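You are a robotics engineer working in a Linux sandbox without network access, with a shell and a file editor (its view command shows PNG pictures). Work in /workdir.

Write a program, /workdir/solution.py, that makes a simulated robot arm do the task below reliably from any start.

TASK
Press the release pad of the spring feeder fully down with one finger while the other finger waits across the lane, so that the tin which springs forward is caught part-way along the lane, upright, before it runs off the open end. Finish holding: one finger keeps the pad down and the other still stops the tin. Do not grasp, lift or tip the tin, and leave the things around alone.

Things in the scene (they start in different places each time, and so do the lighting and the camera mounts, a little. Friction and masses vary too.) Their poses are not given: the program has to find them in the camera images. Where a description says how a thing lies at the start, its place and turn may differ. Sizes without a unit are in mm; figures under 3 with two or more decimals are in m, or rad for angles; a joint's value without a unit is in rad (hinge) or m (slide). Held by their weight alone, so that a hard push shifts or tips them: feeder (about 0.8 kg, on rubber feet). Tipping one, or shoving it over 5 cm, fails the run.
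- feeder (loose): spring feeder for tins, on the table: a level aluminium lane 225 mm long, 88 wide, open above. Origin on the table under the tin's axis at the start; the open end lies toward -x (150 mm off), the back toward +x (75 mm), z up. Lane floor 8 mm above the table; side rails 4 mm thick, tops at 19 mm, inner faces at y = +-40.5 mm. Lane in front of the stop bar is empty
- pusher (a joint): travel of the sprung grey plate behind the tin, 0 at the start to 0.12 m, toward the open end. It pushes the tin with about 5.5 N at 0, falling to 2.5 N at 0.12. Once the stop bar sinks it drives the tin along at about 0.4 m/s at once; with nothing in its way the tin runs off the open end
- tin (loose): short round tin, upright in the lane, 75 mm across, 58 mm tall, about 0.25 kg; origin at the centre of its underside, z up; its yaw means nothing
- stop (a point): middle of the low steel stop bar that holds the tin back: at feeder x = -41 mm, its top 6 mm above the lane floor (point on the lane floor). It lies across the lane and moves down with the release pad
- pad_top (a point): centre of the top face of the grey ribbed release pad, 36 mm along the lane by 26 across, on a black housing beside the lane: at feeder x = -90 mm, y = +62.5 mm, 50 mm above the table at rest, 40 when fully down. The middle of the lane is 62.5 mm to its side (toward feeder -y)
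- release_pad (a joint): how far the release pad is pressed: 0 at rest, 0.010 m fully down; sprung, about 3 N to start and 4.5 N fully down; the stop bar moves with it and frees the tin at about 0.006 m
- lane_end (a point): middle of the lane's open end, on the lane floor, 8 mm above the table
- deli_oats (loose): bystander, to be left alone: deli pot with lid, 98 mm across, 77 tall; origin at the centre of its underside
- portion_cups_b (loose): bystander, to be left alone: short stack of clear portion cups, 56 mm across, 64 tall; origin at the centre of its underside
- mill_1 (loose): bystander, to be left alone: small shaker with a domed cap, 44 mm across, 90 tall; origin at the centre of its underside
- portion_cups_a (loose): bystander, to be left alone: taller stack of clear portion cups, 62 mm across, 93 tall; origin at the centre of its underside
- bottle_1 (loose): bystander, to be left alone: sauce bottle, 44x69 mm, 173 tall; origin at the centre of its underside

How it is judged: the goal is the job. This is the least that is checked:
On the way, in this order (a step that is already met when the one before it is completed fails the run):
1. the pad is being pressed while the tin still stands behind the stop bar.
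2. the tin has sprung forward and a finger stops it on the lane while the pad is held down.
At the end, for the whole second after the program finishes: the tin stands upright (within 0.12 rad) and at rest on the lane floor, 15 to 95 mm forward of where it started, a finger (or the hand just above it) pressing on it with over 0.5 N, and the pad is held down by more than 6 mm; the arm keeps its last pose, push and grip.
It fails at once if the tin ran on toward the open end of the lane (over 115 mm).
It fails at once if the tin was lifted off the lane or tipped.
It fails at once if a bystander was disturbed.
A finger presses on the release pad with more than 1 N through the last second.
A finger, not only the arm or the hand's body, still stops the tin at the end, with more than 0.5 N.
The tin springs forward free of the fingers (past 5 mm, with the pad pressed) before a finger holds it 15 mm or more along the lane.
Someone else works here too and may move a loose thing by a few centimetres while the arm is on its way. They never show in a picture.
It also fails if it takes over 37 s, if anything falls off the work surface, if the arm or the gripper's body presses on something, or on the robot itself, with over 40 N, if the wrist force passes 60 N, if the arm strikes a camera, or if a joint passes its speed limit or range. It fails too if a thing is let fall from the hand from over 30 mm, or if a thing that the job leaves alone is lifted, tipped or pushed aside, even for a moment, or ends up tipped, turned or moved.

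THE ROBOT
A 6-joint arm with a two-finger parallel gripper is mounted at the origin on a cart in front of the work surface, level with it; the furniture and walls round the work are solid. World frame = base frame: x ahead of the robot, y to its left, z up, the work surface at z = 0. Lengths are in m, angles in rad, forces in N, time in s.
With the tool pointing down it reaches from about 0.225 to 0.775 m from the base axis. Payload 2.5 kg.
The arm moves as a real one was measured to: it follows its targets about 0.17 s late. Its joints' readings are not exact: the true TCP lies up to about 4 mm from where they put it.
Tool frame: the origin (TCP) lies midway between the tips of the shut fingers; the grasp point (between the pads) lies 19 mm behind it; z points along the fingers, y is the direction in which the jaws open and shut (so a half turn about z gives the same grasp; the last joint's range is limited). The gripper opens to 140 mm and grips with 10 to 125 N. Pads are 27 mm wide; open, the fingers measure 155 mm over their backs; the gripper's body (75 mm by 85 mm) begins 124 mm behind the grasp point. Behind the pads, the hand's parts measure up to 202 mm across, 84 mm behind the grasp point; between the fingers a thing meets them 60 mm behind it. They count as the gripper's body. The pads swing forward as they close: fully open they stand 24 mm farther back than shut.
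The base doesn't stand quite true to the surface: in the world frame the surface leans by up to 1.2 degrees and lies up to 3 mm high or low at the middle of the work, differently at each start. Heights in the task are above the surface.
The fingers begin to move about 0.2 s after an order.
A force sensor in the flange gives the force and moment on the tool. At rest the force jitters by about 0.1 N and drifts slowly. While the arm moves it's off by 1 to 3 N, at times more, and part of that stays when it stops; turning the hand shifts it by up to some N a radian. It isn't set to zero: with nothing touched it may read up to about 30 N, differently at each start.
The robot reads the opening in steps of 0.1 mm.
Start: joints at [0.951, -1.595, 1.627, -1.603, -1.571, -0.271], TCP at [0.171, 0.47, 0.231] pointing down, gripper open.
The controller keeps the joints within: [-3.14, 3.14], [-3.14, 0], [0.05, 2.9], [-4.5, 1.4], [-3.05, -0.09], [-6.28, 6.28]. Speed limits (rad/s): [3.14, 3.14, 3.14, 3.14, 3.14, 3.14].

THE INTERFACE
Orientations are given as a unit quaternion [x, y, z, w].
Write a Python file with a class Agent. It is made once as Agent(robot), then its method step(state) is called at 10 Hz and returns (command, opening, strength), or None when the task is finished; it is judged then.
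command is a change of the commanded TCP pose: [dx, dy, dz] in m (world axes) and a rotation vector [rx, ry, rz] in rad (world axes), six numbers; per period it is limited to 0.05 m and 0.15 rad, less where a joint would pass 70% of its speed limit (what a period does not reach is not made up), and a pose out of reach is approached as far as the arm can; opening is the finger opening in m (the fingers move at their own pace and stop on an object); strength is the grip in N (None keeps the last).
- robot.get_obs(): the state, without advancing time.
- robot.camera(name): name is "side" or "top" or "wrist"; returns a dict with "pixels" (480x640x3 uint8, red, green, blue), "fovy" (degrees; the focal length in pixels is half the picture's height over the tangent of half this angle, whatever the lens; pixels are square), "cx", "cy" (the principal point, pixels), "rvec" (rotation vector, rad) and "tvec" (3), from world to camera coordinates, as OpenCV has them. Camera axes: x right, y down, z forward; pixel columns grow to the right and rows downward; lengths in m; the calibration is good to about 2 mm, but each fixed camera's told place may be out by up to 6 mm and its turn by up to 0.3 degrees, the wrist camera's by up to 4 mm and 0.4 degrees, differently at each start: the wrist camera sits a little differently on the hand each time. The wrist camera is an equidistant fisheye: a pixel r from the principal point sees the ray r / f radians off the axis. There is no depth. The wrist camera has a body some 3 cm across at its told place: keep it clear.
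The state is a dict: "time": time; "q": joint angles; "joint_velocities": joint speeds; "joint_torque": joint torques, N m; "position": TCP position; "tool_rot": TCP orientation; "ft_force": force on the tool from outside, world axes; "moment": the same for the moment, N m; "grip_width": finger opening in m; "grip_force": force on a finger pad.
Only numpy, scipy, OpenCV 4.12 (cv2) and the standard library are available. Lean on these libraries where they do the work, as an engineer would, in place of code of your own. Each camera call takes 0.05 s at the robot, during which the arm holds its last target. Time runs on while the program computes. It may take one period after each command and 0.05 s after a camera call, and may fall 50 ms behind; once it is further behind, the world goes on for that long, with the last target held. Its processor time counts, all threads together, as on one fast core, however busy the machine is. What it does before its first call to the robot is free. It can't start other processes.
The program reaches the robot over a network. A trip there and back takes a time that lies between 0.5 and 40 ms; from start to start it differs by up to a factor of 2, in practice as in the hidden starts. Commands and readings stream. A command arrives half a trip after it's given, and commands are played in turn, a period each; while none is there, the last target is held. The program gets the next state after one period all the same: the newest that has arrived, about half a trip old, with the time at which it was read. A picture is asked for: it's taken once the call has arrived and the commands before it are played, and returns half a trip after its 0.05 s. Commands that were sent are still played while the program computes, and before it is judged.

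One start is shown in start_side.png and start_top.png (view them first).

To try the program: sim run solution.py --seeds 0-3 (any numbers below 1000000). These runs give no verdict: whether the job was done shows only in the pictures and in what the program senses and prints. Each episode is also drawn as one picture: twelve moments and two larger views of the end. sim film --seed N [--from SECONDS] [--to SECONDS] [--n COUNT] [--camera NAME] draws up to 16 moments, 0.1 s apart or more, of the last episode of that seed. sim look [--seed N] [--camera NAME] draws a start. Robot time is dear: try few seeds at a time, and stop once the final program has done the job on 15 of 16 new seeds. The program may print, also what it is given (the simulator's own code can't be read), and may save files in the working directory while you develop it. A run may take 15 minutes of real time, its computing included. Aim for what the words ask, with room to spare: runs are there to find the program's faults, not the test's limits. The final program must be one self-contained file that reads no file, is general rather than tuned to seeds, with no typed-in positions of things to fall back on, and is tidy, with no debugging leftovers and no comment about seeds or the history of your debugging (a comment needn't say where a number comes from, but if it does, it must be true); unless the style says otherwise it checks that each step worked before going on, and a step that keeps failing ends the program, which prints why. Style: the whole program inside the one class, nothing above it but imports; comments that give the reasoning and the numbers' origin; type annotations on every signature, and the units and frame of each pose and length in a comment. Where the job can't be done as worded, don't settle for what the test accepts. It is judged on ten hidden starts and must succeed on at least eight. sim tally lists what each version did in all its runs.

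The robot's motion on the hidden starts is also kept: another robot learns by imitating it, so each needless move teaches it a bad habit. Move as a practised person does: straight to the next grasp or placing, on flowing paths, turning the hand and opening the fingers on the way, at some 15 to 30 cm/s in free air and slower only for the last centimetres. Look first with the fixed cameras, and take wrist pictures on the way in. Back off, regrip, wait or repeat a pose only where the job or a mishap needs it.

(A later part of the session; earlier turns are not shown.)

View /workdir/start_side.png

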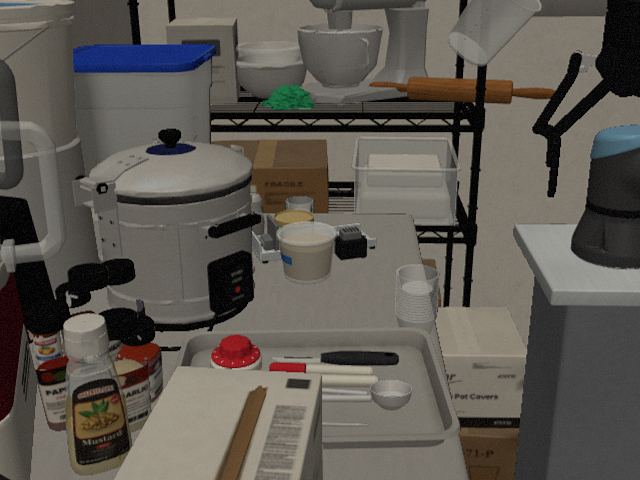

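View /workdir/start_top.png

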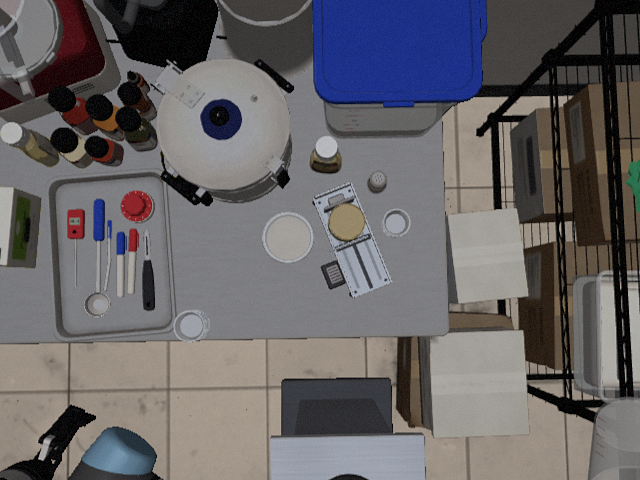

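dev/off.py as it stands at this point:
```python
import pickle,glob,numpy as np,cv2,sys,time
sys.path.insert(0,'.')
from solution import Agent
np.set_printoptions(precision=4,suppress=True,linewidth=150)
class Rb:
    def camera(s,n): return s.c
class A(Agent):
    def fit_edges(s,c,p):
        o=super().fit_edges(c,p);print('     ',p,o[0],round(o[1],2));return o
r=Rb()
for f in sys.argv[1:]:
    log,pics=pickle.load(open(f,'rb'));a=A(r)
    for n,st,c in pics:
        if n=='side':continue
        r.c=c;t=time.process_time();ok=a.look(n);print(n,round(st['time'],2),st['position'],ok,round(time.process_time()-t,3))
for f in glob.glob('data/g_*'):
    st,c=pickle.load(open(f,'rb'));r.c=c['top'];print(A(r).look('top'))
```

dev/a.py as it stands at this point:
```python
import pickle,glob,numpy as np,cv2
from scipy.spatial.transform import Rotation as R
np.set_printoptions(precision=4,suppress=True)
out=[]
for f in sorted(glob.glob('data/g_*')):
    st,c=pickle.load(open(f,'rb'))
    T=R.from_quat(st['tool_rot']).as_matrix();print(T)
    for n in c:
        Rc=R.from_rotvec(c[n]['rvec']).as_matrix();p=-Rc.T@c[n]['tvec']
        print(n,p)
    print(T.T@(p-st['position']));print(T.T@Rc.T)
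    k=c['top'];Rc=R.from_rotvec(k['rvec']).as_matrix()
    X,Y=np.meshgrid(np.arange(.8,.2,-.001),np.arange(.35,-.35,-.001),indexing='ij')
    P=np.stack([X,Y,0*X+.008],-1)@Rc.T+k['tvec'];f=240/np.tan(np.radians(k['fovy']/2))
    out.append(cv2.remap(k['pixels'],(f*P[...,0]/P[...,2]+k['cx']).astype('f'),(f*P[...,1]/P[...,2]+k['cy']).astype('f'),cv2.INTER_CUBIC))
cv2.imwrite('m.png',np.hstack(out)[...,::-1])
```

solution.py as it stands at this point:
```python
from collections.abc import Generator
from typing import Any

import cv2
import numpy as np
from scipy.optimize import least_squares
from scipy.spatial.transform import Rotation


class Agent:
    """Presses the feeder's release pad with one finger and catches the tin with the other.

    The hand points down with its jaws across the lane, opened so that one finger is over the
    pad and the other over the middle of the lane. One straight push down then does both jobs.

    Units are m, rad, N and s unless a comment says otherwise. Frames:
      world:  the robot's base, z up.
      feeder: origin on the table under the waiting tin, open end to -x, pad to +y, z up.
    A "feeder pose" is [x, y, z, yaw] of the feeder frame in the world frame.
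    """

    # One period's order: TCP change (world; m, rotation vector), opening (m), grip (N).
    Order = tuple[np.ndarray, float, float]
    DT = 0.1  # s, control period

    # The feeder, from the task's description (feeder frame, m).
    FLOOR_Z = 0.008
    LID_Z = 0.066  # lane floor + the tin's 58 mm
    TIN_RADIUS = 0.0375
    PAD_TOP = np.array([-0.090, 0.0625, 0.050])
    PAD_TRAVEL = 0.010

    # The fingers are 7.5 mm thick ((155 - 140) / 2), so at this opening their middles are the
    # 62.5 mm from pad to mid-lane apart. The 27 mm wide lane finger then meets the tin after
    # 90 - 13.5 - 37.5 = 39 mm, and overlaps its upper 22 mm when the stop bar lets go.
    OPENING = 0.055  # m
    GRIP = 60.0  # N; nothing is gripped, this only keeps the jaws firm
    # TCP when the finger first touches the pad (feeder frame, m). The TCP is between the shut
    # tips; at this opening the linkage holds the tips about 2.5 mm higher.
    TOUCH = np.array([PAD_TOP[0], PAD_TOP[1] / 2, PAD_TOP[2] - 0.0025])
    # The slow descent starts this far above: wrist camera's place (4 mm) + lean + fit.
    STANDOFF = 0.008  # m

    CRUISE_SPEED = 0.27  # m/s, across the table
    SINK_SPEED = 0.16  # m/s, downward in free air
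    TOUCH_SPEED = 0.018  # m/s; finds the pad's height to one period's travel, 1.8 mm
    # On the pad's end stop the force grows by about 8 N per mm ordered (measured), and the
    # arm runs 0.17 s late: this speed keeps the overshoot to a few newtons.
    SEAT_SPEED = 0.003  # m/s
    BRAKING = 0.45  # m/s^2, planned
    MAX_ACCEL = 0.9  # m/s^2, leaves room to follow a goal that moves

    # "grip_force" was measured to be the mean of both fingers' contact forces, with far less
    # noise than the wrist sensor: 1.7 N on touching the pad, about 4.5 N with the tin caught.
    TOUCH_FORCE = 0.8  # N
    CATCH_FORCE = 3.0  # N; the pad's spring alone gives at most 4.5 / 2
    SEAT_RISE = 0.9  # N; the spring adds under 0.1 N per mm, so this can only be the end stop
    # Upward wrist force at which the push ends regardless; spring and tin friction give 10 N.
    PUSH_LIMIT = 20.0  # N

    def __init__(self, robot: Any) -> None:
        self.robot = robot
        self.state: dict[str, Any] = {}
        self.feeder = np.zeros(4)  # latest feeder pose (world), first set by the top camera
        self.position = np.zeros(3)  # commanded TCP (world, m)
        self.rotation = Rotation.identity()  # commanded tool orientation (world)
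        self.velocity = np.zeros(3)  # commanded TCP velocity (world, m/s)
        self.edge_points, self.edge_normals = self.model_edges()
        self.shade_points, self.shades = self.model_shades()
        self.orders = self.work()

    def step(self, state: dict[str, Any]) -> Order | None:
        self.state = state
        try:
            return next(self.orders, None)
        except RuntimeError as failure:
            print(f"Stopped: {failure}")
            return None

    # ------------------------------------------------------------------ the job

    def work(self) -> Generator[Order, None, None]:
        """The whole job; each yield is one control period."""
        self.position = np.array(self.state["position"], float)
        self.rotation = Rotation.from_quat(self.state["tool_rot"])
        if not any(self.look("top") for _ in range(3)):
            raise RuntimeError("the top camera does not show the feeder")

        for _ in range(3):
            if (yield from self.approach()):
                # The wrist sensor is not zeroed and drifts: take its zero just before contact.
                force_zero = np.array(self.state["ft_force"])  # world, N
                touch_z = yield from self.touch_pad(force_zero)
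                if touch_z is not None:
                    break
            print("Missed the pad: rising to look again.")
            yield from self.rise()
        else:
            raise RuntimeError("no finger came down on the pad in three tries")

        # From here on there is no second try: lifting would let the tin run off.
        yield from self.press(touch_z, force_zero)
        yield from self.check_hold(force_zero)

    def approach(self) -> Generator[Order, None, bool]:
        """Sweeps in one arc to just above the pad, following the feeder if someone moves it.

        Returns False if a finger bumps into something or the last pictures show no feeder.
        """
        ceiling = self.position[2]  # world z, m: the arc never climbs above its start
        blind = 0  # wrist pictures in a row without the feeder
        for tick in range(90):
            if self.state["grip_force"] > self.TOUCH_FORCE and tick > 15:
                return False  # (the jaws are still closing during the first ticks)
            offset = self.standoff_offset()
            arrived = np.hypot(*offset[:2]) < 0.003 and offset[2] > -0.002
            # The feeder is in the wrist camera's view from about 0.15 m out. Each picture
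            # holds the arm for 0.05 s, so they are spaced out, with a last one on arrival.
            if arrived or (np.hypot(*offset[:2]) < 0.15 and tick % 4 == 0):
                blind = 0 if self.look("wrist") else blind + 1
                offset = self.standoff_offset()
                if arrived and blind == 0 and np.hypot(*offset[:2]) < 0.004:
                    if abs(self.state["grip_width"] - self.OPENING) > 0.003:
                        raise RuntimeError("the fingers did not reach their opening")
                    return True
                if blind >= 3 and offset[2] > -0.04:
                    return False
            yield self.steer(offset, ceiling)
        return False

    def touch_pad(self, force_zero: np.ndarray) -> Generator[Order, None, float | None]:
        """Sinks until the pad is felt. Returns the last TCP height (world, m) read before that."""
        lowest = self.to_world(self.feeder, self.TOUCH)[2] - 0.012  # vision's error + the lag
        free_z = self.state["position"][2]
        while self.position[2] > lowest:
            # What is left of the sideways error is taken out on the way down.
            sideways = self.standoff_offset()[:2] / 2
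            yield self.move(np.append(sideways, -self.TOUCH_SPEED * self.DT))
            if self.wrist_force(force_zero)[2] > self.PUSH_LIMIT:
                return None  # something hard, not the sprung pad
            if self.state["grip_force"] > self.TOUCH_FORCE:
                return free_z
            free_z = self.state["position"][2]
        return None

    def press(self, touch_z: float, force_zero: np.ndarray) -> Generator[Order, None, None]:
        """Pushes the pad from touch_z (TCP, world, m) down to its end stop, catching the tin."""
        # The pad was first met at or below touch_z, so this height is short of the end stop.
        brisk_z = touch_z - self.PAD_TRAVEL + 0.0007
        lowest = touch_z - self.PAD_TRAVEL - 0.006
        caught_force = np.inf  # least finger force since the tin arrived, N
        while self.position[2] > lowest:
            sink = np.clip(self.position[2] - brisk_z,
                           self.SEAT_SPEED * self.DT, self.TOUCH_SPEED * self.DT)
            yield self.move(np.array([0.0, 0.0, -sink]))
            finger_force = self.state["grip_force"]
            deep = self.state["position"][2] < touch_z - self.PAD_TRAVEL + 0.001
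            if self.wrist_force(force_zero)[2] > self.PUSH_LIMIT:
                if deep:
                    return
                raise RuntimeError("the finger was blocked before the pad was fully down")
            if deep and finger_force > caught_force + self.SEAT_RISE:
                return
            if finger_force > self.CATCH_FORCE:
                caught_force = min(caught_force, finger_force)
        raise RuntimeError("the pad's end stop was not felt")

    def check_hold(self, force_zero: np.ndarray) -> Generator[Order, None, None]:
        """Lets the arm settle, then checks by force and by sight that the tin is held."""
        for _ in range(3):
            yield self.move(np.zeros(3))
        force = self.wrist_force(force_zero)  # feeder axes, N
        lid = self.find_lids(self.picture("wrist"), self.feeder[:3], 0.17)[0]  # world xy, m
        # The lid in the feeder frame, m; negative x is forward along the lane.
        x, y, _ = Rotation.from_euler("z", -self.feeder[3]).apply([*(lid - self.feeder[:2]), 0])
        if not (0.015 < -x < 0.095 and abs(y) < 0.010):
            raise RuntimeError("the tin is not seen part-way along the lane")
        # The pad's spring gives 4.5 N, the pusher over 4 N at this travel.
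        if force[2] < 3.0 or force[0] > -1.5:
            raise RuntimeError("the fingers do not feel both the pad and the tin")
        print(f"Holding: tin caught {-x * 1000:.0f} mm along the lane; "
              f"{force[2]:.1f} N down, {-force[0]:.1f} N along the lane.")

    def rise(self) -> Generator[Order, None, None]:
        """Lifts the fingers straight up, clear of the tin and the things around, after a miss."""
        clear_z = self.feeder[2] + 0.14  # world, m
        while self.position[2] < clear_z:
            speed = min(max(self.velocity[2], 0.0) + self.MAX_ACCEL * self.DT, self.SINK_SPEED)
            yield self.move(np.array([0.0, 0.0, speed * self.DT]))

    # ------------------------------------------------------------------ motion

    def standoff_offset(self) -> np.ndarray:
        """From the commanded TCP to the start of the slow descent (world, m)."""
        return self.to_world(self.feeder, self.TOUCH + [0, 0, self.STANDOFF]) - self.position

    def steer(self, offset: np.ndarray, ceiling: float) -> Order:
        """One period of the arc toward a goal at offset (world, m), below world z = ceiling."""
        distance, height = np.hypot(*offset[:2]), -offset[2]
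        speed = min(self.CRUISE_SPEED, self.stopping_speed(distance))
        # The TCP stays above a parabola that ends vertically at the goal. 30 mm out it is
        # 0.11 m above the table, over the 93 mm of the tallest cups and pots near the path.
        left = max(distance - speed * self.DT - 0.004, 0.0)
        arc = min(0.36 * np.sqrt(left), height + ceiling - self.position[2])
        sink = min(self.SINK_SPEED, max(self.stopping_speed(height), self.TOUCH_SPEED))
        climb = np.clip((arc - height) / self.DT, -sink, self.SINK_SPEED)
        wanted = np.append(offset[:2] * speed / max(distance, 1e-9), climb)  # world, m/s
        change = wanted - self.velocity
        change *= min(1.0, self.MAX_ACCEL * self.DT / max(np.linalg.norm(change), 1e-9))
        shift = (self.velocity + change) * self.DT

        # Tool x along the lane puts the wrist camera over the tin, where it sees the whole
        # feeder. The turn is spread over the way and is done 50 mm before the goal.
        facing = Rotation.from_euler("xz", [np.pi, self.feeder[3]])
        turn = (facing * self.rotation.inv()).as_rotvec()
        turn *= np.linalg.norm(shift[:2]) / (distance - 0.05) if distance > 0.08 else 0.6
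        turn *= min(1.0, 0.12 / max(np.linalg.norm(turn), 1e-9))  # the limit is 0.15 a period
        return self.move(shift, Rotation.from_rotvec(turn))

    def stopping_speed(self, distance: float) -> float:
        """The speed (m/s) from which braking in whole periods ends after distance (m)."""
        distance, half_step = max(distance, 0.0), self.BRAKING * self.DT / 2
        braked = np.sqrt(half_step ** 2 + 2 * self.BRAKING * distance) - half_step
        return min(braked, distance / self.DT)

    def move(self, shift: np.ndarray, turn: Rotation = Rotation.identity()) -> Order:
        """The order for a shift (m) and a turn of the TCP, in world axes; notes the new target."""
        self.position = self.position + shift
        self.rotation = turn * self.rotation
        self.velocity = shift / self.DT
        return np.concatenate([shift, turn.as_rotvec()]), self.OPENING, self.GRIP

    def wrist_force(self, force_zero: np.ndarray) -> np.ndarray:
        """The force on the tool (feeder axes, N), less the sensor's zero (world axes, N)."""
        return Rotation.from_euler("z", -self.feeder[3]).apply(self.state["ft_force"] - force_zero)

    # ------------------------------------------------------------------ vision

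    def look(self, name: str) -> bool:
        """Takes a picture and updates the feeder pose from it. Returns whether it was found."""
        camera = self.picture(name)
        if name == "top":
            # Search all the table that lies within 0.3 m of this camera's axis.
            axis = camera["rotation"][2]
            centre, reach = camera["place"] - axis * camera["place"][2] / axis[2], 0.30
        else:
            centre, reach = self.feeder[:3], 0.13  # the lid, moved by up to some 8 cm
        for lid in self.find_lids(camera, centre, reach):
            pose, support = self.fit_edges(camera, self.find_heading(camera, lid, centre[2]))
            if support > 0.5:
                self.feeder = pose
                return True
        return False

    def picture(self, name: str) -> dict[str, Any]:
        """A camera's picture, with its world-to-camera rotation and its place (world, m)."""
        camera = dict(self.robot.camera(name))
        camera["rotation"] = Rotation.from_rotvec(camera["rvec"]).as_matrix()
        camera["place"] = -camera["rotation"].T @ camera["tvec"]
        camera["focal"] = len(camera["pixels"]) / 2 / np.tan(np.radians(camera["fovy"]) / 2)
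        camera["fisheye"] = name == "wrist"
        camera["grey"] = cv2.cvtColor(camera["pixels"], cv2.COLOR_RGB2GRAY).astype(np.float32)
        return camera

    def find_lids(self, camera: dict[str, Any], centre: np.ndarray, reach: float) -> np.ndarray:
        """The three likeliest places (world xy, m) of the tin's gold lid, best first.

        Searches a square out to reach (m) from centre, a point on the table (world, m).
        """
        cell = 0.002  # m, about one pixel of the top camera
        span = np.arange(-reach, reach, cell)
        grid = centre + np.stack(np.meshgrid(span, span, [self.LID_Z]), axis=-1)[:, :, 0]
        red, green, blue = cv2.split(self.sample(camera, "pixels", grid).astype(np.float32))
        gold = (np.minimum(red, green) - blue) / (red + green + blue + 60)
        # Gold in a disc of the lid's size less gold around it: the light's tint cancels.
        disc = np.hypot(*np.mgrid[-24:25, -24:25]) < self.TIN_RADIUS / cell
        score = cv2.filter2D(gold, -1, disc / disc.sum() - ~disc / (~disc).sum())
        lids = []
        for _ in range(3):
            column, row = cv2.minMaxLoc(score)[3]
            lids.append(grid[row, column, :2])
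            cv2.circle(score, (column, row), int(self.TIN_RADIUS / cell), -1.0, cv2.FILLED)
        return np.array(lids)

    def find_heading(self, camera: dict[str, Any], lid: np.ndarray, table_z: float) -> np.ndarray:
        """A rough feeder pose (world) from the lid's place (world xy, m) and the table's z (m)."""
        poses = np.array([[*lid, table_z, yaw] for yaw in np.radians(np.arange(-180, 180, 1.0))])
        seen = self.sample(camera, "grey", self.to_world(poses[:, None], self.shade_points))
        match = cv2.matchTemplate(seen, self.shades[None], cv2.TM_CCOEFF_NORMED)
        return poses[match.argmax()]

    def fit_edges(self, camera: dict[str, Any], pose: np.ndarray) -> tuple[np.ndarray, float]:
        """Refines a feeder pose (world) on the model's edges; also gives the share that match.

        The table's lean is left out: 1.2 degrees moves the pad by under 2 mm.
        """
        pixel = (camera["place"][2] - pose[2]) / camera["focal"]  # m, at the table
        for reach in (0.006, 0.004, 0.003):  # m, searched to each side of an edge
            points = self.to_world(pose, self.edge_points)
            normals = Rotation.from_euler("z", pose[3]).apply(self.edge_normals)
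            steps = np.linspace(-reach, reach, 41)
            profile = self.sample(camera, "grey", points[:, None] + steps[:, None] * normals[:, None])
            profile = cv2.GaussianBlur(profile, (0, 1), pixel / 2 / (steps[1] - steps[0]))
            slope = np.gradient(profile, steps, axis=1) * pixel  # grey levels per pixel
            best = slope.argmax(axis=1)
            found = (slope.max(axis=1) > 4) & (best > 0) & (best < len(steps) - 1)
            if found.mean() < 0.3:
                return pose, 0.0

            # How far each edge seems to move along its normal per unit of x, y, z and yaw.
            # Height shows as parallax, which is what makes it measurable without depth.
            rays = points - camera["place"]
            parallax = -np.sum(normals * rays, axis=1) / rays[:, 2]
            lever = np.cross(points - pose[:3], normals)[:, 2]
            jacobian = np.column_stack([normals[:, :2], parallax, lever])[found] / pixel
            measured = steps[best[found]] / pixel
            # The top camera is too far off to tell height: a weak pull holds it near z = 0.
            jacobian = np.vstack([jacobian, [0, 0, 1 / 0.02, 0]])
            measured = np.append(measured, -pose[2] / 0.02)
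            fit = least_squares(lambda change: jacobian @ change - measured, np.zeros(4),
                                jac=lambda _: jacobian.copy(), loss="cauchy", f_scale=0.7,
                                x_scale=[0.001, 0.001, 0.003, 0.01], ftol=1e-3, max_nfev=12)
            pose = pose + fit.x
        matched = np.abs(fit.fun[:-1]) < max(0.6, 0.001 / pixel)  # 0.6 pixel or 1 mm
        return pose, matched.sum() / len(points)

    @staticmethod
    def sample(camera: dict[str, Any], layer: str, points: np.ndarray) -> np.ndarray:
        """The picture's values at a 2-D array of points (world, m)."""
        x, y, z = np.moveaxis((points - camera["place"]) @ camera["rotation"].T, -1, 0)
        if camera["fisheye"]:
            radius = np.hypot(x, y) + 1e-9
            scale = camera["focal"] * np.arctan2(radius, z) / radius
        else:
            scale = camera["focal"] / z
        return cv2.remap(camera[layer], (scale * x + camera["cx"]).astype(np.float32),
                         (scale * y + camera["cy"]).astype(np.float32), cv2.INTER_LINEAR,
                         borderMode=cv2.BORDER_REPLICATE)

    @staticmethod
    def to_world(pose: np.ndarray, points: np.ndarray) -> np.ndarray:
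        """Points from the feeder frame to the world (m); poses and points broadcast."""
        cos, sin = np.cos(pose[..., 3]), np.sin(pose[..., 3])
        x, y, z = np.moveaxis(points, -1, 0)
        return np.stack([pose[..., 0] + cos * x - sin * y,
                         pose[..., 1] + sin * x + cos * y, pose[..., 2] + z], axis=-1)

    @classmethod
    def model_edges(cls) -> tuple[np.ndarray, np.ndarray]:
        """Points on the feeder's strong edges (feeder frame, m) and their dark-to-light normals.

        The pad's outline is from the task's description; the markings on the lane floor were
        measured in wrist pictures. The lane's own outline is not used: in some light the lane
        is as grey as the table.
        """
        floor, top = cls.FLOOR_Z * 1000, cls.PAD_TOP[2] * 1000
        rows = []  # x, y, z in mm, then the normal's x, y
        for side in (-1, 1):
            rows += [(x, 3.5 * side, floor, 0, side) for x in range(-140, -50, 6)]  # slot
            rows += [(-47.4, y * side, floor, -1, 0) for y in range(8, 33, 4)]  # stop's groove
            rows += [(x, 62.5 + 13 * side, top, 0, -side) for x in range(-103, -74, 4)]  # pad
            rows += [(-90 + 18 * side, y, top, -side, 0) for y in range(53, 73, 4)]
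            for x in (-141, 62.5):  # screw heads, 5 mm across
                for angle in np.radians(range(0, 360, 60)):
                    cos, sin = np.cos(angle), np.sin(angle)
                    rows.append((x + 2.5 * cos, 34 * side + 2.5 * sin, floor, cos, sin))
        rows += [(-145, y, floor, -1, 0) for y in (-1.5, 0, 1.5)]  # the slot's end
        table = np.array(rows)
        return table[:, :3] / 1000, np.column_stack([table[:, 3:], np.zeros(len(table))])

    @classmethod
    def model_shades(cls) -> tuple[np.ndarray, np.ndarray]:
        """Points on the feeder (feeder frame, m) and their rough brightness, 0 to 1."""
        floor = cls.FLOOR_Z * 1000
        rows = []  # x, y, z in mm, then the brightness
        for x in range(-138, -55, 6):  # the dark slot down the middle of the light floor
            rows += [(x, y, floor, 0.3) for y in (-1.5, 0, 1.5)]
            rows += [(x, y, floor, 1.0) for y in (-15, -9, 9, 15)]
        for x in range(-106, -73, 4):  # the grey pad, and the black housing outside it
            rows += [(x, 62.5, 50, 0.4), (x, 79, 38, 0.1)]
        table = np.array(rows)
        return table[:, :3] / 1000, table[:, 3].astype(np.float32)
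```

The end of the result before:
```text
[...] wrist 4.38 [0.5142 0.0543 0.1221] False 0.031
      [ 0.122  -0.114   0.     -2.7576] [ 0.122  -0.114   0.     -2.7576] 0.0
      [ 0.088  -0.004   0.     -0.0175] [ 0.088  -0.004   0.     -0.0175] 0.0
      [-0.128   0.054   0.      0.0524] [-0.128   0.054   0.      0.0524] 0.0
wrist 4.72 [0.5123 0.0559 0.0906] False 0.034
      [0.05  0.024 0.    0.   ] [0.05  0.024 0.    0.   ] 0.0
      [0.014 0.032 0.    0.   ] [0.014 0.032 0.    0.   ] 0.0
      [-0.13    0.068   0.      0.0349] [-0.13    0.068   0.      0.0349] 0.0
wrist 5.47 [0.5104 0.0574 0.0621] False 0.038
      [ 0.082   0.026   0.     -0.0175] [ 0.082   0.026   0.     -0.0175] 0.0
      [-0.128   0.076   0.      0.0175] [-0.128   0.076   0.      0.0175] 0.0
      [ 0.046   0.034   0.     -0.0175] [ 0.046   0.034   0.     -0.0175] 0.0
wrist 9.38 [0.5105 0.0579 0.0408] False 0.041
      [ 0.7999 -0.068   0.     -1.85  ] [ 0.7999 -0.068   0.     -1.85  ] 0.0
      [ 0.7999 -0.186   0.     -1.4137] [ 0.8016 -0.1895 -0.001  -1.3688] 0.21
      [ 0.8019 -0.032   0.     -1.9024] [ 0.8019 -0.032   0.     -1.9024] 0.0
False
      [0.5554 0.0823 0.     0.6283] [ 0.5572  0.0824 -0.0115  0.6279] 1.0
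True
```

```bash
cd /workdir; python3 - <<'E'
s=open('solution.py').read()
s=s.replace("""        # Gold in a disc of the lid's size less gold around it: the light's tint cancels.
""","""        # The median is the light's tint on the grey table. Clipping there stops a blue thing
        # from making the grey next to it look gold.
        gold = np.clip(gold - np.median(gold), 0.0, 0.15)
        # The score is the gold in a disc of the lid's size, less the gold around it.
""")
s=s.replace("1 / 0.02, 0]","1 / 0.003, 0]").replace("-pose[2] / 0.02)","-pose[2] / 0.003)")
s=s.replace("a weak pull holds it near z = 0.","one more row, worth a pixel per\n            # 3 mm (the table's own spread), holds it near z = 0.")
open('solution.py','w').write(s)
E
OMP_NUM_THREADS=1 python3 dev/off.py data/p_*
cat > dev/looks.py <<'E'
import pickle,glob,numpy as np,cv2,sys
sys.path.insert(0,'.')
from solution import Agent
st,c=pickle.load(open(sorted(glob.glob('data/g_*'))[0],'rb'))
class Rb:
    def camera(s,n): return s.c
class A(Agent):
    def fit_edges(s,c,p):
        o=super().fit_edges(c,p);print(o[0].round(3),round(o[1],2),end=' ');return o
r=Rb()
for l in open('l.txt'):
    r.c=dict(c['top'],pixels=cv2.imread(l.split()[-1])[...,::-1].copy());print(A(r).look('top'))
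E
python3 dev/looks.py
```

```text
      [ 0.5659 -0.028   0.     -0.6807] [ 0.5667 -0.0287 -0.0012 -0.6809] 1.0
top 0.0 [0.1709 0.4699 0.2312] True 0.081
      [ 0.5647 -0.0167 -0.0012  2.4435] [ 0.5716 -0.0116 -0.0003  2.3545] 0.0
      [ 0.5847  0.0133 -0.0012  2.1293] [0.5792 0.0093 0.0001 2.1951] 0.26
      [ 0.5847 -0.0467 -0.0012  2.8274] [ 0.5847 -0.0467 -0.0012  2.8274] 0.0
wrist 0.0 [0.1709 0.4699 0.2312] False 0.079
      [ 0.5507 -0.0187 -0.0012  1.7104] [ 0.5521 -0.0188 -0.0016  1.6982] 0.0
      [ 0.5707 -0.0487 -0.0012  2.8274] [ 0.5627 -0.0402  0.0069  2.8524] 0.0
      [ 0.5307  0.0113 -0.0012  2.4784] [ 0.5305  0.0121 -0.0022  2.4642] 0.0
wrist 0.51 [0.1794 0.4597 0.2292] False 0.067
      [ 0.5487 -0.0187 -0.0012 -0.6458] [ 0.5497 -0.0206 -0.0004 -0.6627] 0.41
      [ 0.5827 -0.0527 -0.0012 -0.6981] [ 0.5844 -0.0469  0.0017 -0.6659] 0.25
      [ 0.6087 -0.0787 -0.0012  2.0769] [ 0.6087 -0.0787 -0.0012  2.0769] 0.0
wrist 0.96 [0.2183 0.4132 0.2202] False 0.045
      [ 0.5527 -0.0187 -0.0012 -0.6283] [ 0.5503 -0.0207  0.0001 -0.6726] 0.48
      [ 0.5767 -0.0527 -0.0012 -0.733 ] [ 0.5852 -0.0488 -0.0001 -0.6737] 0.3
      [ 0.5987 -0.0827 -0.0012  1.9548] [ 0.5987 -0.0827 -0.0012  1.9548] 0.0
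wrist 1.41 [0.28   0.3393 0.2057] False 0.047
      [ 0.5567 -0.0227 -0.0012 -0.6632] [ 0.558  -0.0245  0.0007 -0.6675] 0.59
wrist 1.86 [0.3521 0.2524 0.1888] True 0.029
      [ 0.558  -0.0225  0.0007 -0.6632] [ 0.5605 -0.0264 -0.0005 -0.6753] 0.86
wrist 2.32 [0.4227 0.1667 0.1721] True 0.041
      [ 0.5605 -0.0244 -0.0005 -0.6632] [ 0.561  -0.0249  0.001  -0.6751] 0.98
wrist 2.77 [0.4798 0.097  0.1586] True 0.026
      [ 0.561  -0.0249  0.001  -0.6807] [ 0.5611 -0.0242  0.0021 -0.6763] 0.92
wrist 3.62 [0.5157 0.053  0.15  ] True 0.028
      [ 0.5611 -0.0242  0.0021 -0.6807] [ 0.5611 -0.0242  0.002  -0.6761] 0.92
wrist 3.62 [0.5157 0.053  0.15  ] True 0.027
      [ 0.5611 -0.0242  0.002  -0.6807] [ 0.5609 -0.0241  0.0017 -0.6764] 0.92
wrist 4.03 [0.5155 0.0532 0.1453] True 0.034
      [ 0.5609 -0.0241  0.0017 -0.6807] [ 0.5609 -0.0244  0.002  -0.6764] 0.9
wrist 4.38 [0.5142 0.0543 0.1221] True 0.025
      [ 0.5609 -0.0244  0.002  -0.6807] [ 0.5608 -0.0247  0.0024 -0.6761] 0.9
wrist 4.72 [0.5123 0.0559 0.0906] True 0.026
      [ 0.5608 -0.0247  0.0024 -0.6807] [ 0.5607 -0.025   0.0026 -0.6771] 0.9
wrist 5.47 [0.5104 0.0574 0.0621] True 0.028
      [ 0.5267 -0.001   0.0026  0.733 ] [ 0.5256 -0.0007  0.0007  0.7299] 0.0
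      [0.5627 0.001  0.0026 0.4538] [0.5627 0.001  0.0026 0.4538] 0.0
      [ 0.4907 -0.003   0.0026  0.7505] [ 0.4907 -0.003   0.0026  0.7505] 0.0
wrist 9.38 [0.5105 0.0579 0.0408] False 0.026
      [ 0.5659 -0.028   0.     -0.6807] [ 0.5667 -0.0287 -0.0012 -0.6809] 1.0
True
      [0.5554 0.0823 0.     0.6283] [ 0.5571  0.0824 -0.0097  0.6278] 1.0
True
[ 0.593 -0.001 -0.04  -0.462] 0.99 True
[ 0.545 -0.047 -0.     0.547] 1.0 True
[ 0.576 -0.058 -0.035  0.237] 0.99 True
[ 0.573  0.061 -0.     0.094] 0.97 True
[ 0.549  0.045 -0.     0.533] 1.0 True
[ 0.556  0.09   0.    -0.346] 1.0 True
[ 0.579 -0.008 -0.029 -0.208] 1.0 True
[ 0.593 -0.042  0.    -0.164] 1.0 True
[ 0.563  0.099 -0.03   0.531] 1.0 True
[ 0.575  0.058 -0.032  0.466] 1.0 True
[ 0.57  -0.007 -0.024  0.057] 0.95 True
[ 0.574 -0.039 -0.033 -0.025] 1.0 True
[ 0.579 -0.042 -0.033  0.203] 0.99 True
[ 0.583  0.086 -0.028  0.48 ] 1.0 True
[ 0.593 -0.026 -0.001  0.008] 1.0 True
[ 0.574 -0.015 -0.032 -0.2  ] 1.0 True
[ 0.57  -0.041 -0.021  0.303] 0.99 True
[ 0.583  0.026 -0.039 -0.263] 1.0 True
[ 0.563  0.188 -0.001  0.477] 1.0 True
[ 0.544 -0.034 -0.018 -0.327] 1.0 True
```

```bash
cd /workdir; cat > dev/tail.py <<'E'

import pickle,time
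Base=Agent
class Agent(Base):
    def __init__(s,r): super().__init__(r);s.log=[];s.pics=[];s.pr=False
    def picture(s,n):
        c=super().picture(n);s.pics.append((n,s.state,{k:c[k] for k in('pixels','fovy','cx','cy','rvec','tvec')}));return c
    def fit_edges(s,c,p):
        o=super().fit_edges(c,p);print('  %.2f'%s.state['time'],(s.state['position']*1e3).round(),'fit',(o[0]*1e3).round(1),round(o[1],2));return o
    def touch_pad(s,f):
        s.f0=f;z=yield from super().touch_pad(f)
        print('touch',z,'expected',s.to_world(s.feeder,s.TOUCH)[2]);s.pr=True;return z
    def step(s,st):
        s.log.append((st,s.position.copy()))
        o=super().step(st)
        if s.pr: print('   %.2f cmd %.1f z %.2f'%(st['time'],s.log[-1][1][2]*1e3,st['position'][2]*1e3),s.wrist_force(s.f0).round(1),round(st['grip_force'],2))
        if o is None: pickle.dump((s.log,s.pics),open('/workdir/data/r_%d.pkl'%(time.time()*1000),'wb'))
        return o
E
cat solution.py dev/tail.py > dev/logged.py; sim run dev/logged.py --seeds 1-4
```

```text
seed 1: ran (6.2 s, 0.34 s of it while the program computed)
  peaks (forces smoothed over 0.04 s; joint_speed as a share of its limit): {'wrist_N': 24.81, 'joint_speed': 0.21}
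  printed:
      0.00 [171. 470. 231.] fit [557.1  82.4  -9.7 627.8] 1.0
      1.99 [382. 175. 181.] fit [556.4  78.6  -2.2 632.7] 0.88
      2.44 [439.  91. 130.] fit [556.9  80.   -0.7 629.8] 0.79
      2.90 [465.  54.  70.] fit [5.570e+02 8.000e+01 4.000e-01 6.277e+02] 0.76
    touch 0.05005936949953621 expected 0.0478915235039974
       3.55 cmd 45.4 z 48.35 [0.3 0.7 4.1] 1.78
       3.65 cmd 43.6 z 46.57 [-0.8  0.6  4. ] 1.91
       3.75 cmd 41.8 z 44.77 [-0.3  0.6  4.2] 2.03
       3.85 cmd 40.8 z 43.02 [-0.3  1.2  3.8] 1.87
       3.95 cmd 40.5 z 41.74 [-6.2  1.7 10.2] 4.46
       4.05 cmd 40.2 z 41.05 [-6.4  2.5 10.3] 4.54
       4.15 cmd 39.9 z 40.62 [-6.2  2.1 10.4] 4.6
       4.25 cmd 39.6 z 40.28 [-6.6  2.1 10.2] 4.64
       4.35 cmd 39.3 z 39.97 [-6.8  3.  10.8] 4.67
       4.45 cmd 39.0 z 39.67 [-7.3  2.6 10.9] 5.03
       4.55 cmd 38.7 z 39.49 [-8.8  3.9 16.3] 7.31
       4.65 cmd 38.7 z 39.36 [-10.5   4.5  20.4] 9.13
       4.75 cmd 38.7 z 39.31 [-10.4   5.5  21.4] 9.78
    Holding: tin caught 40 mm along the lane; 21.6 N down, 10.6 N along the lane.
       4.85 cmd 38.7 z 39.30 [-10.6   5.4  21.6] 9.94
seed 2: ran (6.1 s, 0.14 s of it while the program computed)
  peaks (forces smoothed over 0.04 s; joint_speed as a share of its limit): {'wrist_N': 18.29, 'joint_speed': 0.22}
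  printed:
      0.00 [171. 470. 231.] fit [ 552.9  -75.1   -2.5 -573.3] 1.0
      2.19 [439.  83. 164.] fit [ 544.3  -75.3   -4.7 -578.5] 0.87
      2.64 [479.  14. 100.] fit [ 545.   -73.5   -3.8 -576.5] 0.97
      2.99 [486.   2.  60.] fit [ 544.9  -73.    -2.9 -576.5] 0.91
    touch 0.047345269955805507 expected 0.044640203679300564
       3.55 cmd 42.7 z 45.68 [-1.5 -0.6  4.5] 1.7
       3.65 cmd 40.9 z 43.91 [-1.8 -0.8  4.4] 1.83
       3.75 cmd 39.1 z 42.12 [-2.8 -0.7  5.2] 1.96
       3.85 cmd 38.0 z 40.41 [-2.2 -0.1  5.3] 1.87
       3.95 cmd 37.7 z 39.05 [-6.4 -0.1  9.4] 4.32
       4.05 cmd 37.4 z 38.35 [-5.8 -0.5  9.3] 4.44
       4.15 cmd 37.1 z 37.92 [-6.4 -0.3  9.6] 4.51
       4.25 cmd 36.8 z 37.58 [-6.5 -0.4  9.5] 4.56
       4.35 cmd 36.5 z 37.27 [-6.3 -0.2  9.8] 4.6
       4.45 cmd 36.2 z 37.00 [-7.   0.  12.8] 5.71
       4.55 cmd 36.2 z 36.87 [-8.1 -0.3 15.6] 7.19
       4.65 cmd 36.2 z 36.82 [-8.5 -0.6 16.5] 7.69
    Holding: tin caught 40 mm along the lane; 17.3 N down, 9.5 N along the lane.
       4.75 cmd 36.2 z 36.81 [-9.5 -0.7 17.3] 7.87
seed 3: ran (6.31 s)
  peaks (forces smoothed over 0.04 s; joint_speed as a share of its limit): {'wrist_N': 23.32, 'joint_speed': 0.21}
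  printed:
      0.00 [171. 470. 231.] fit [568.   30.   -1.2 115.9] 0.95
      1.65 [385. 177. 194.] fit [566.4  38.4  -3.  108.7] 0.8
      2.10 [446.  96. 134.] fit [567.3  39.   -0.9 109.6] 0.77
      2.56 [473.  62.  73.] fit [ 5.676e+02  3.880e+01 -2.000e-01  1.106e+02] 0.8
      2.71 [474.  60.  61.] fit [567.1  38.2  -3.4 110. ] 0.75
    touch 0.04555142958918342 expected 0.044128817466913654
       3.56 cmd 40.9 z 43.87 [-1.1  0.5  5. ] 1.74
       3.66 cmd 39.1 z 42.12 [-1.3  0.4  4.8] 1.86
       3.76 cmd 37.3 z 40.35 [-1.   1.   5.1] 1.99
       3.86 cmd 36.3 z 38.62 [-1.1  1.3  4.5] 1.85
       3.96 cmd 36.0 z 37.28 [-5.5  1.3 10.6] 4.74
       4.06 cmd 35.7 z 36.61 [-5.9  1.  10.9] 4.83
       4.16 cmd 35.4 z 36.19 [-6.1  0.9 11.1] 4.88
       4.26 cmd 35.1 z 35.85 [-6.   1.3 11.2] 4.91
       4.36 cmd 34.8 z 35.54 [-6.3  0.8 11.8] 4.94
       4.46 cmd 34.5 z 35.26 [-7.2  1.3 11.8] 4.94
       4.56 cmd 34.2 z 34.96 [-7.   1.3 12.4] 5.36
       4.66 cmd 33.9 z 34.78 [-8.8  1.8 16.9] 7.39
       4.76 cmd 33.9 z 34.64 [-10.5   2.4  20.3] 9.18
       4.86 cmd 33.9 z 34.59 [-10.9   2.1  21.5] 9.72
    Holding: tin caught 38 mm along the lane; 21.9 N down, 11.3 N along the lane.
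       4.96 cmd 33.9 z 34.58 [-11.3   2.   21.9] 9.92
seed 4: ran (5.92 s)
  peaks (forces smoothed over 0.04 s; joint_speed as a share of its limit): {'wrist_N': 22.68, 'joint_speed': 0.21}
  printed:
      0.00 [171. 470. 231.] fit [575.7  14.9  -8.3 109.5] 1.0
      1.65 [383. 176. 194.] fit [579.7  14.8  -1.5 121.3] 0.79
      2.11 [446.  91. 146.] fit [580.2  14.9  -1.1 119.2] 0.84
      2.56 [483.  41.  83.] fit [5.803e+02 1.490e+01 5.000e-01 1.161e+02] 0.76
      2.71 [486.  36.  67.] fit [580.3  14.9   0.8 116.3] 0.86
    touch 0.05251046182953613 expected 0.048327753900944716
       3.26 cmd 47.9 z 50.79 [-0.5 -0.2  3.3] 1.72
       3.36 cmd 46.1 z 49.01 [-1.   0.4  4.7] 1.85
       3.46 cmd 44.3 z 47.22 [-0.4 -0.1  4.6] 1.98
       3.56 cmd 43.2 z 45.50 [-0.8  0.2  4.4] 1.86
       3.66 cmd 42.9 z 44.15 [-5.3  1.1  8.9] 4.27
       3.76 cmd 42.6 z 43.44 [-5.9  1.3  9.1] 4.29
       3.86 cmd 42.3 z 43.01 [-6.2  0.9  9.2] 4.37
       3.96 cmd 42.0 z 42.67 [-6.4  0.8  9.2] 4.42
       4.06 cmd 41.7 z 42.37 [-6.3  1.2  9.3] 4.46
       4.16 cmd 41.4 z 42.06 [-7.   0.7  9.7] 4.65
       4.26 cmd 41.1 z 41.88 [-9.1  1.2 15. ] 7.01
       4.36 cmd 41.1 z 41.75 [-10.3   1.3  18.3] 8.65
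       4.46 cmd 41.1 z 41.71 [-11.    1.5  19.4] 9.25
    Holding: tin caught 36 mm along the lane; 19.5 N down, 11.1 N along the lane.
       4.56 cmd 41.1 z 41.71 [-11.1   1.6  19.5] 9.35
seed 1 drawn, picture: /workdir/pics/film_7_1.png
seed 2 drawn, picture: /workdir/pics/film_7_2.png
seed 3 drawn, picture: /workdir/pics/film_7_3.png
seed 4 drawn, picture: /workdir/pics/film_7_4.png
4 run
```

```bash
cd /workdir; cat > dev/e.py <<'E'
import pickle,glob,numpy as np,cv2,sys
n=int(sys.argv[1]);out=[]
for f in sorted(glob.glob('data/r_*'))[-n:]:
    log,pics=pickle.load(open(f,'rb'))
    out.append(np.vstack([cv2.resize(pics[i][2]['pixels'][0:350,220:480],None,fx=1.6,fy=1.6,interpolation=cv2.INTER_CUBIC) for i in (-2,-1)]))
    t=np.array([s['time'] for s,p in log]);P=np.array([s['position'] for s,p in log])
    print(f,(np.linalg.norm(np.diff(P,axis=0),axis=1)/np.diff(t)*100).round().astype(int))
cv2.imwrite('m.png',np.hstack(out)[...,::-1])
E
python3 dev/e.py 4
```

View /workdir/m.png

View /workdir/pics/film_7_1.png

```text
data/r_1799217063126.pkl [ 0  6 14 21 25 26 27 27 27 27 27 28 28 29 29 30 26 23 27 26 20 16 16 13
  7  3  2  2  2  2  2  2  2  1  1  0  0  0  0  0  0  0  0]
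data/r_1799217063741.pkl [ 1  6 14 21 25 26 27 27 27 27 27 27 28 28 29 29 24 23 27 28 23 19 19 17
 11  5  3  2  2  2  2  2  2  1  1  0  0  0  0  0  0  0  0]
data/r_1799217064500.pkl [ 0  6 14 21 25 26 27 27 27 27 27 27 27 27 28 29 29 30 30 31 26 22 22 20
 15 11  9  4  2  2  2  2  2  2  2  1  1  0  0  0  0  0  0  0]
data/r_1799217065989.pkl [ 1  6 14 21 25 26 27 27 27 27 27 27 27 28 29 30 26 25 28 26 20 16 16 14
  8  3  2  2  2  2  2  2  2  2  2  2  1  1  0  0  0  0  0  0  0  0  0]
```

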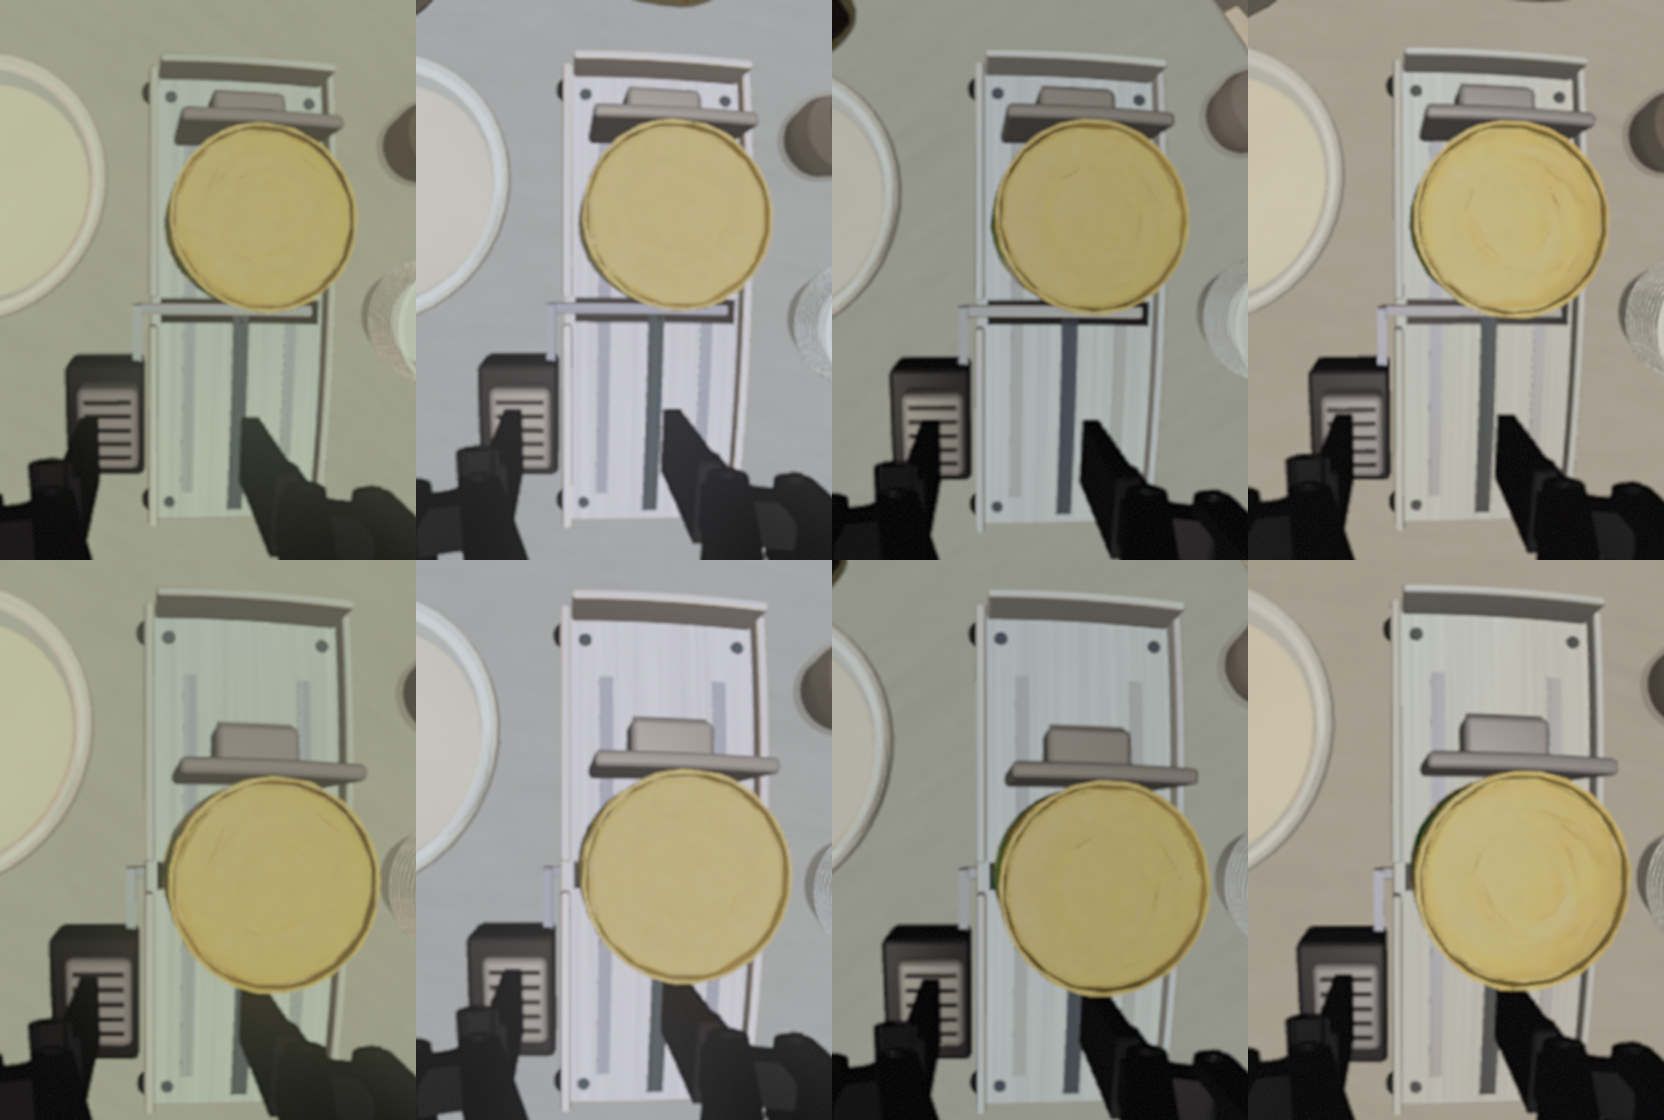

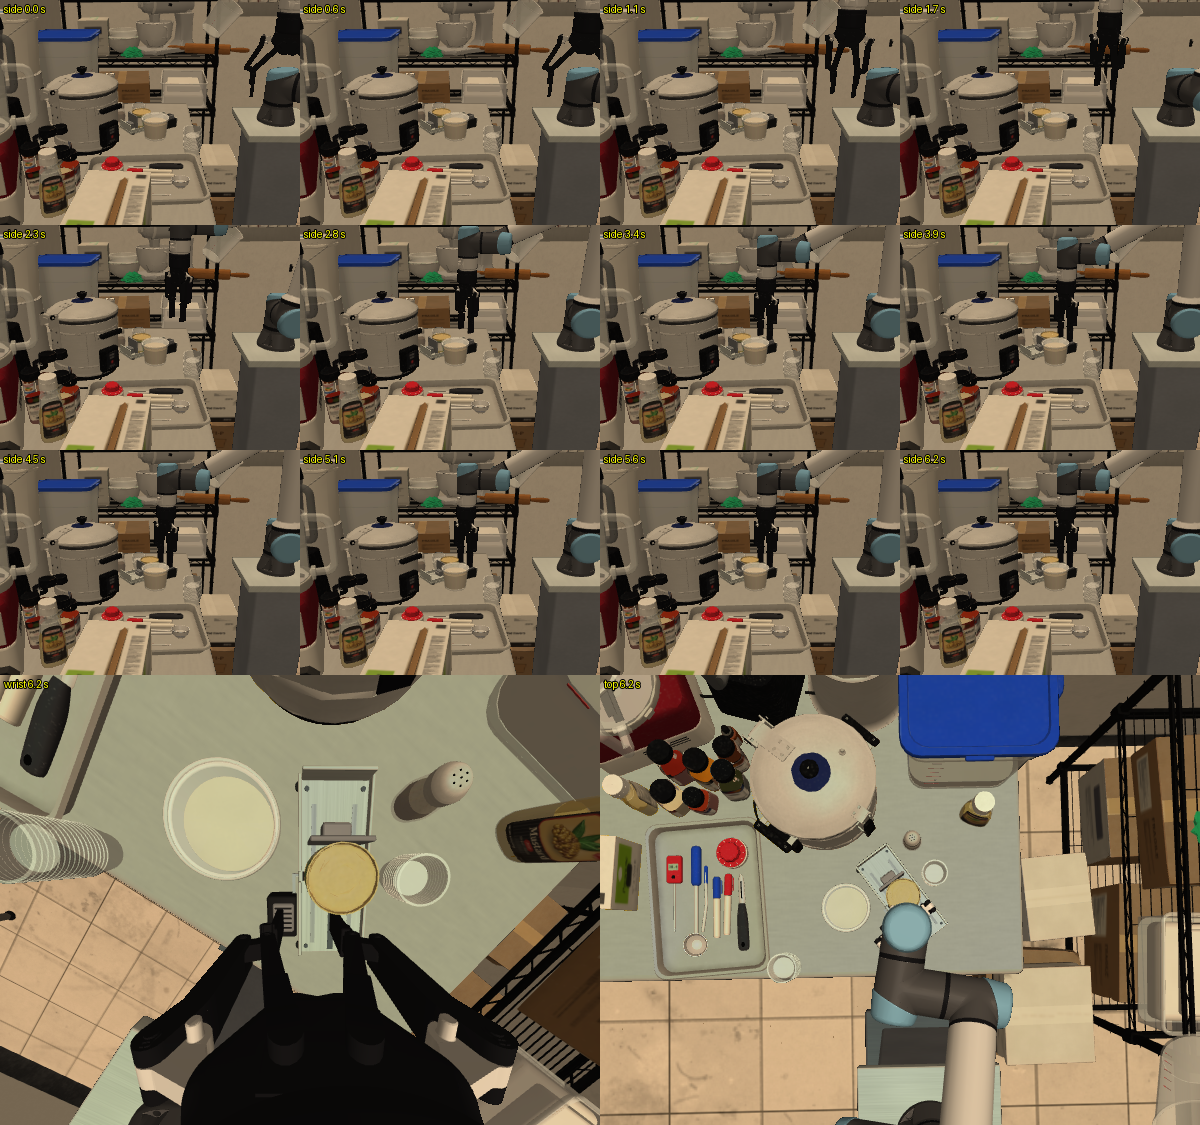

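```bash
cd /workdir; python3 - <<'E'
import pickle,glob
for f in sorted(glob.glob('data/r_*')):
    log,_=pickle.load(open(f,'rb'));print(max(s['grip_force'] for s,p in log[:24]),[round(s['grip_width']*1e3) for s,p in log[:16]])
s=open('solution.py').read()
old=s[s.index("            if self.wrist_force(force_zero)[2] > self.PUSH_LIMIT:\n                if deep"):s.index("            if finger_force > self.CATCH_FORCE")]
s=s.replace(old,"""            blocked = self.wrist_force(force_zero)[2] > self.PUSH_LIMIT
            if blocked and not deep:
                raise RuntimeError("the finger was blocked before the pad was fully down")
            if blocked or (deep and finger_force > caught_force + self.SEAT_RISE):
                # The target is about 0.5 mm ahead of the late arm. Cancelling most of that
                # keeps the pad on its stop without leaning on the light feeder.
                yield self.move(np.array([0.0, 0.0, 0.0004]))
                return
""")
s=s.replace("""            if self.state["grip_force"] > self.TOUCH_FORCE and tick > 15:
                return False  # (the jaws are still closing during the first ticks)
""","""            if self.state["grip_force"] > self.TOUCH_FORCE:
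                return False
""")
s=s.replace("""np.moveaxis((points - camera["place"]) @ camera["rotation"].T, -1, 0)""","""cv2.split(cv2.transform(points - camera["place"], camera["rotation"]))""")
s=s.replace("""        self.robot = robot
""","""        cv2.setNumThreads(1)  # all threads' time counts, and the pictures are small
        self.robot = robot
""")
s=s.replace("by about 8 N per mm ordered (measured), and the\n    # arm runs 0.17 s late: this speed keeps the overshoot to a few newtons.","by some 10 N per mm ordered (measured), and the\n    # arm runs 0.17 s late: this speed keeps the overshoot under 10 N.")
s=s.replace("for _ in range(3):\n            yield self.move(np.zeros(3))","for _ in range(2):\n            yield self.move(np.zeros(3))")
s=s.replace("""            profile = self.sample(camera, "grey", points[:, None] + steps[:, None] * normals[:, None])
""","""            across = points[:, None] + steps[:, None] * normals[:, None]
            profile = self.sample(camera, "grey", across)
""")
open('solution.py','w').write(s)
E
cat > dev/kin.py <<'E'
import sys;sys.path.insert(0,'.')
import numpy as np,pickle,glob
from solution import *
np.set_printoptions(precision=0,suppress=True,linewidth=200)
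for T,d in ((17,[.03,-.03,0,.2]),(21,[-.02,.03,0,-.2]),(24,[.03,0,0,.1])):
    a=Agent(None);a.position=np.array([.171,.47,.231]);a.rotation=Rotation.from_euler('xz',[np.pi,1.22]);a.feeder=np.array([.57,.03,0,.1])
    true=a.feeder.copy();k=0
    def look(n): a.feeder=true.copy();return True
    a.look=look;a.state=dict(grip_force=0,grip_width=.055);L=[]
    for o in a.approach():
        k+=1
        if k==T:true+=d
        e=a.to_world(true,a.TOUCH)-a.position;L.append([np.hypot(*e[:2])*1e3,a.position[2]*1e3,np.degrees(a.rotation.as_euler('xyz')[2]-true[3])])
    print(np.array(L)[14:].T)
# moved feeder in vision: start each recorded wrist search from a displaced prior
class Rb:
    def camera(s,n): return s.c
r=Rb();rng=np.random.default_rng(0);bad=n=0
for f in sorted(glob.glob('data/r_*')):
    log,pics=pickle.load(open(f,'rb'));a=Agent(r);r.c=pics[0][2];a.look('top')
    for nm,st,c in pics[1:-1]:
        r.c=c;a.look(nm);ref=a.feeder.copy()
        for i in range(8):
            a.feeder=ref+np.r_[rng.uniform(-.06,.06,2),rng.uniform(-.006,.006),0];ok=a.look(nm);n+=1
            e=np.abs(a.to_world(a.feeder,a.TOUCH)-a.to_world(ref,a.TOUCH))
            if not ok or e.max()>.002:bad+=1;print(f,st['time'],ok,(e*1e3).round(1).tolist())
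        a.feeder=ref
print(bad,n)
E
python3 dev/kin.py
```

```text
0.0 [140, 140, 140, 118, 93, 68, 55, 55, 55, 55, 55, 55, 55, 55, 55, 55]
0.0 [140, 140, 140, 118, 93, 68, 55, 55, 55, 55, 55, 55, 55, 55, 55, 55]
0.0 [140, 140, 140, 118, 93, 68, 55, 55, 55, 55, 55, 55, 55, 55, 55, 55]
0.0 [140, 140, 140, 118, 93, 68, 55, 55, 55, 55, 55, 55, 55, 55, 55, 55]
[[140. 113. 142. 116.  95.  79.  60.  40.  23.   9.   1.   0.   0.   0.]
 [188. 174. 159. 143. 127. 111. 103. 105. 105.  97.  82.  69.  60.  56.]
 [ 12.   9.  -7. -10. -11. -11.  -4.  -2.  -1.  -0.  -0.  -0.  -0.  -0.]]
[[140. 113.  86.  60.  39.  23.  40.  47.  50.  50.  44.  33.  19.   6.   3.   6.   1.   0.]
 [188. 174. 159. 143. 127. 111.  95.  79.  66.  58.  58.  64.  79.  85.  82.  74.  63.  57.]
 [ 12.   9.   5.   1.   1.   0.  12.  11.  11.  11.   5.   2.   1.   0.   0.   0.   0.   0.]]
[[140. 113.  86.  60.  39.  23.  10.   3.   0.  30.  25.  16.   6.   2.   2.   0.]
 [188. 174. 159. 143. 127. 111.  95.  79.  66.  58.  58.  66.  73.  71.  63.  57.]
 [ 12.   9.   5.   1.   1.   0.   0.   0.   0.  -6.  -2.  -1.  -0.  -0.  -0.  -0.]]
0 112
```

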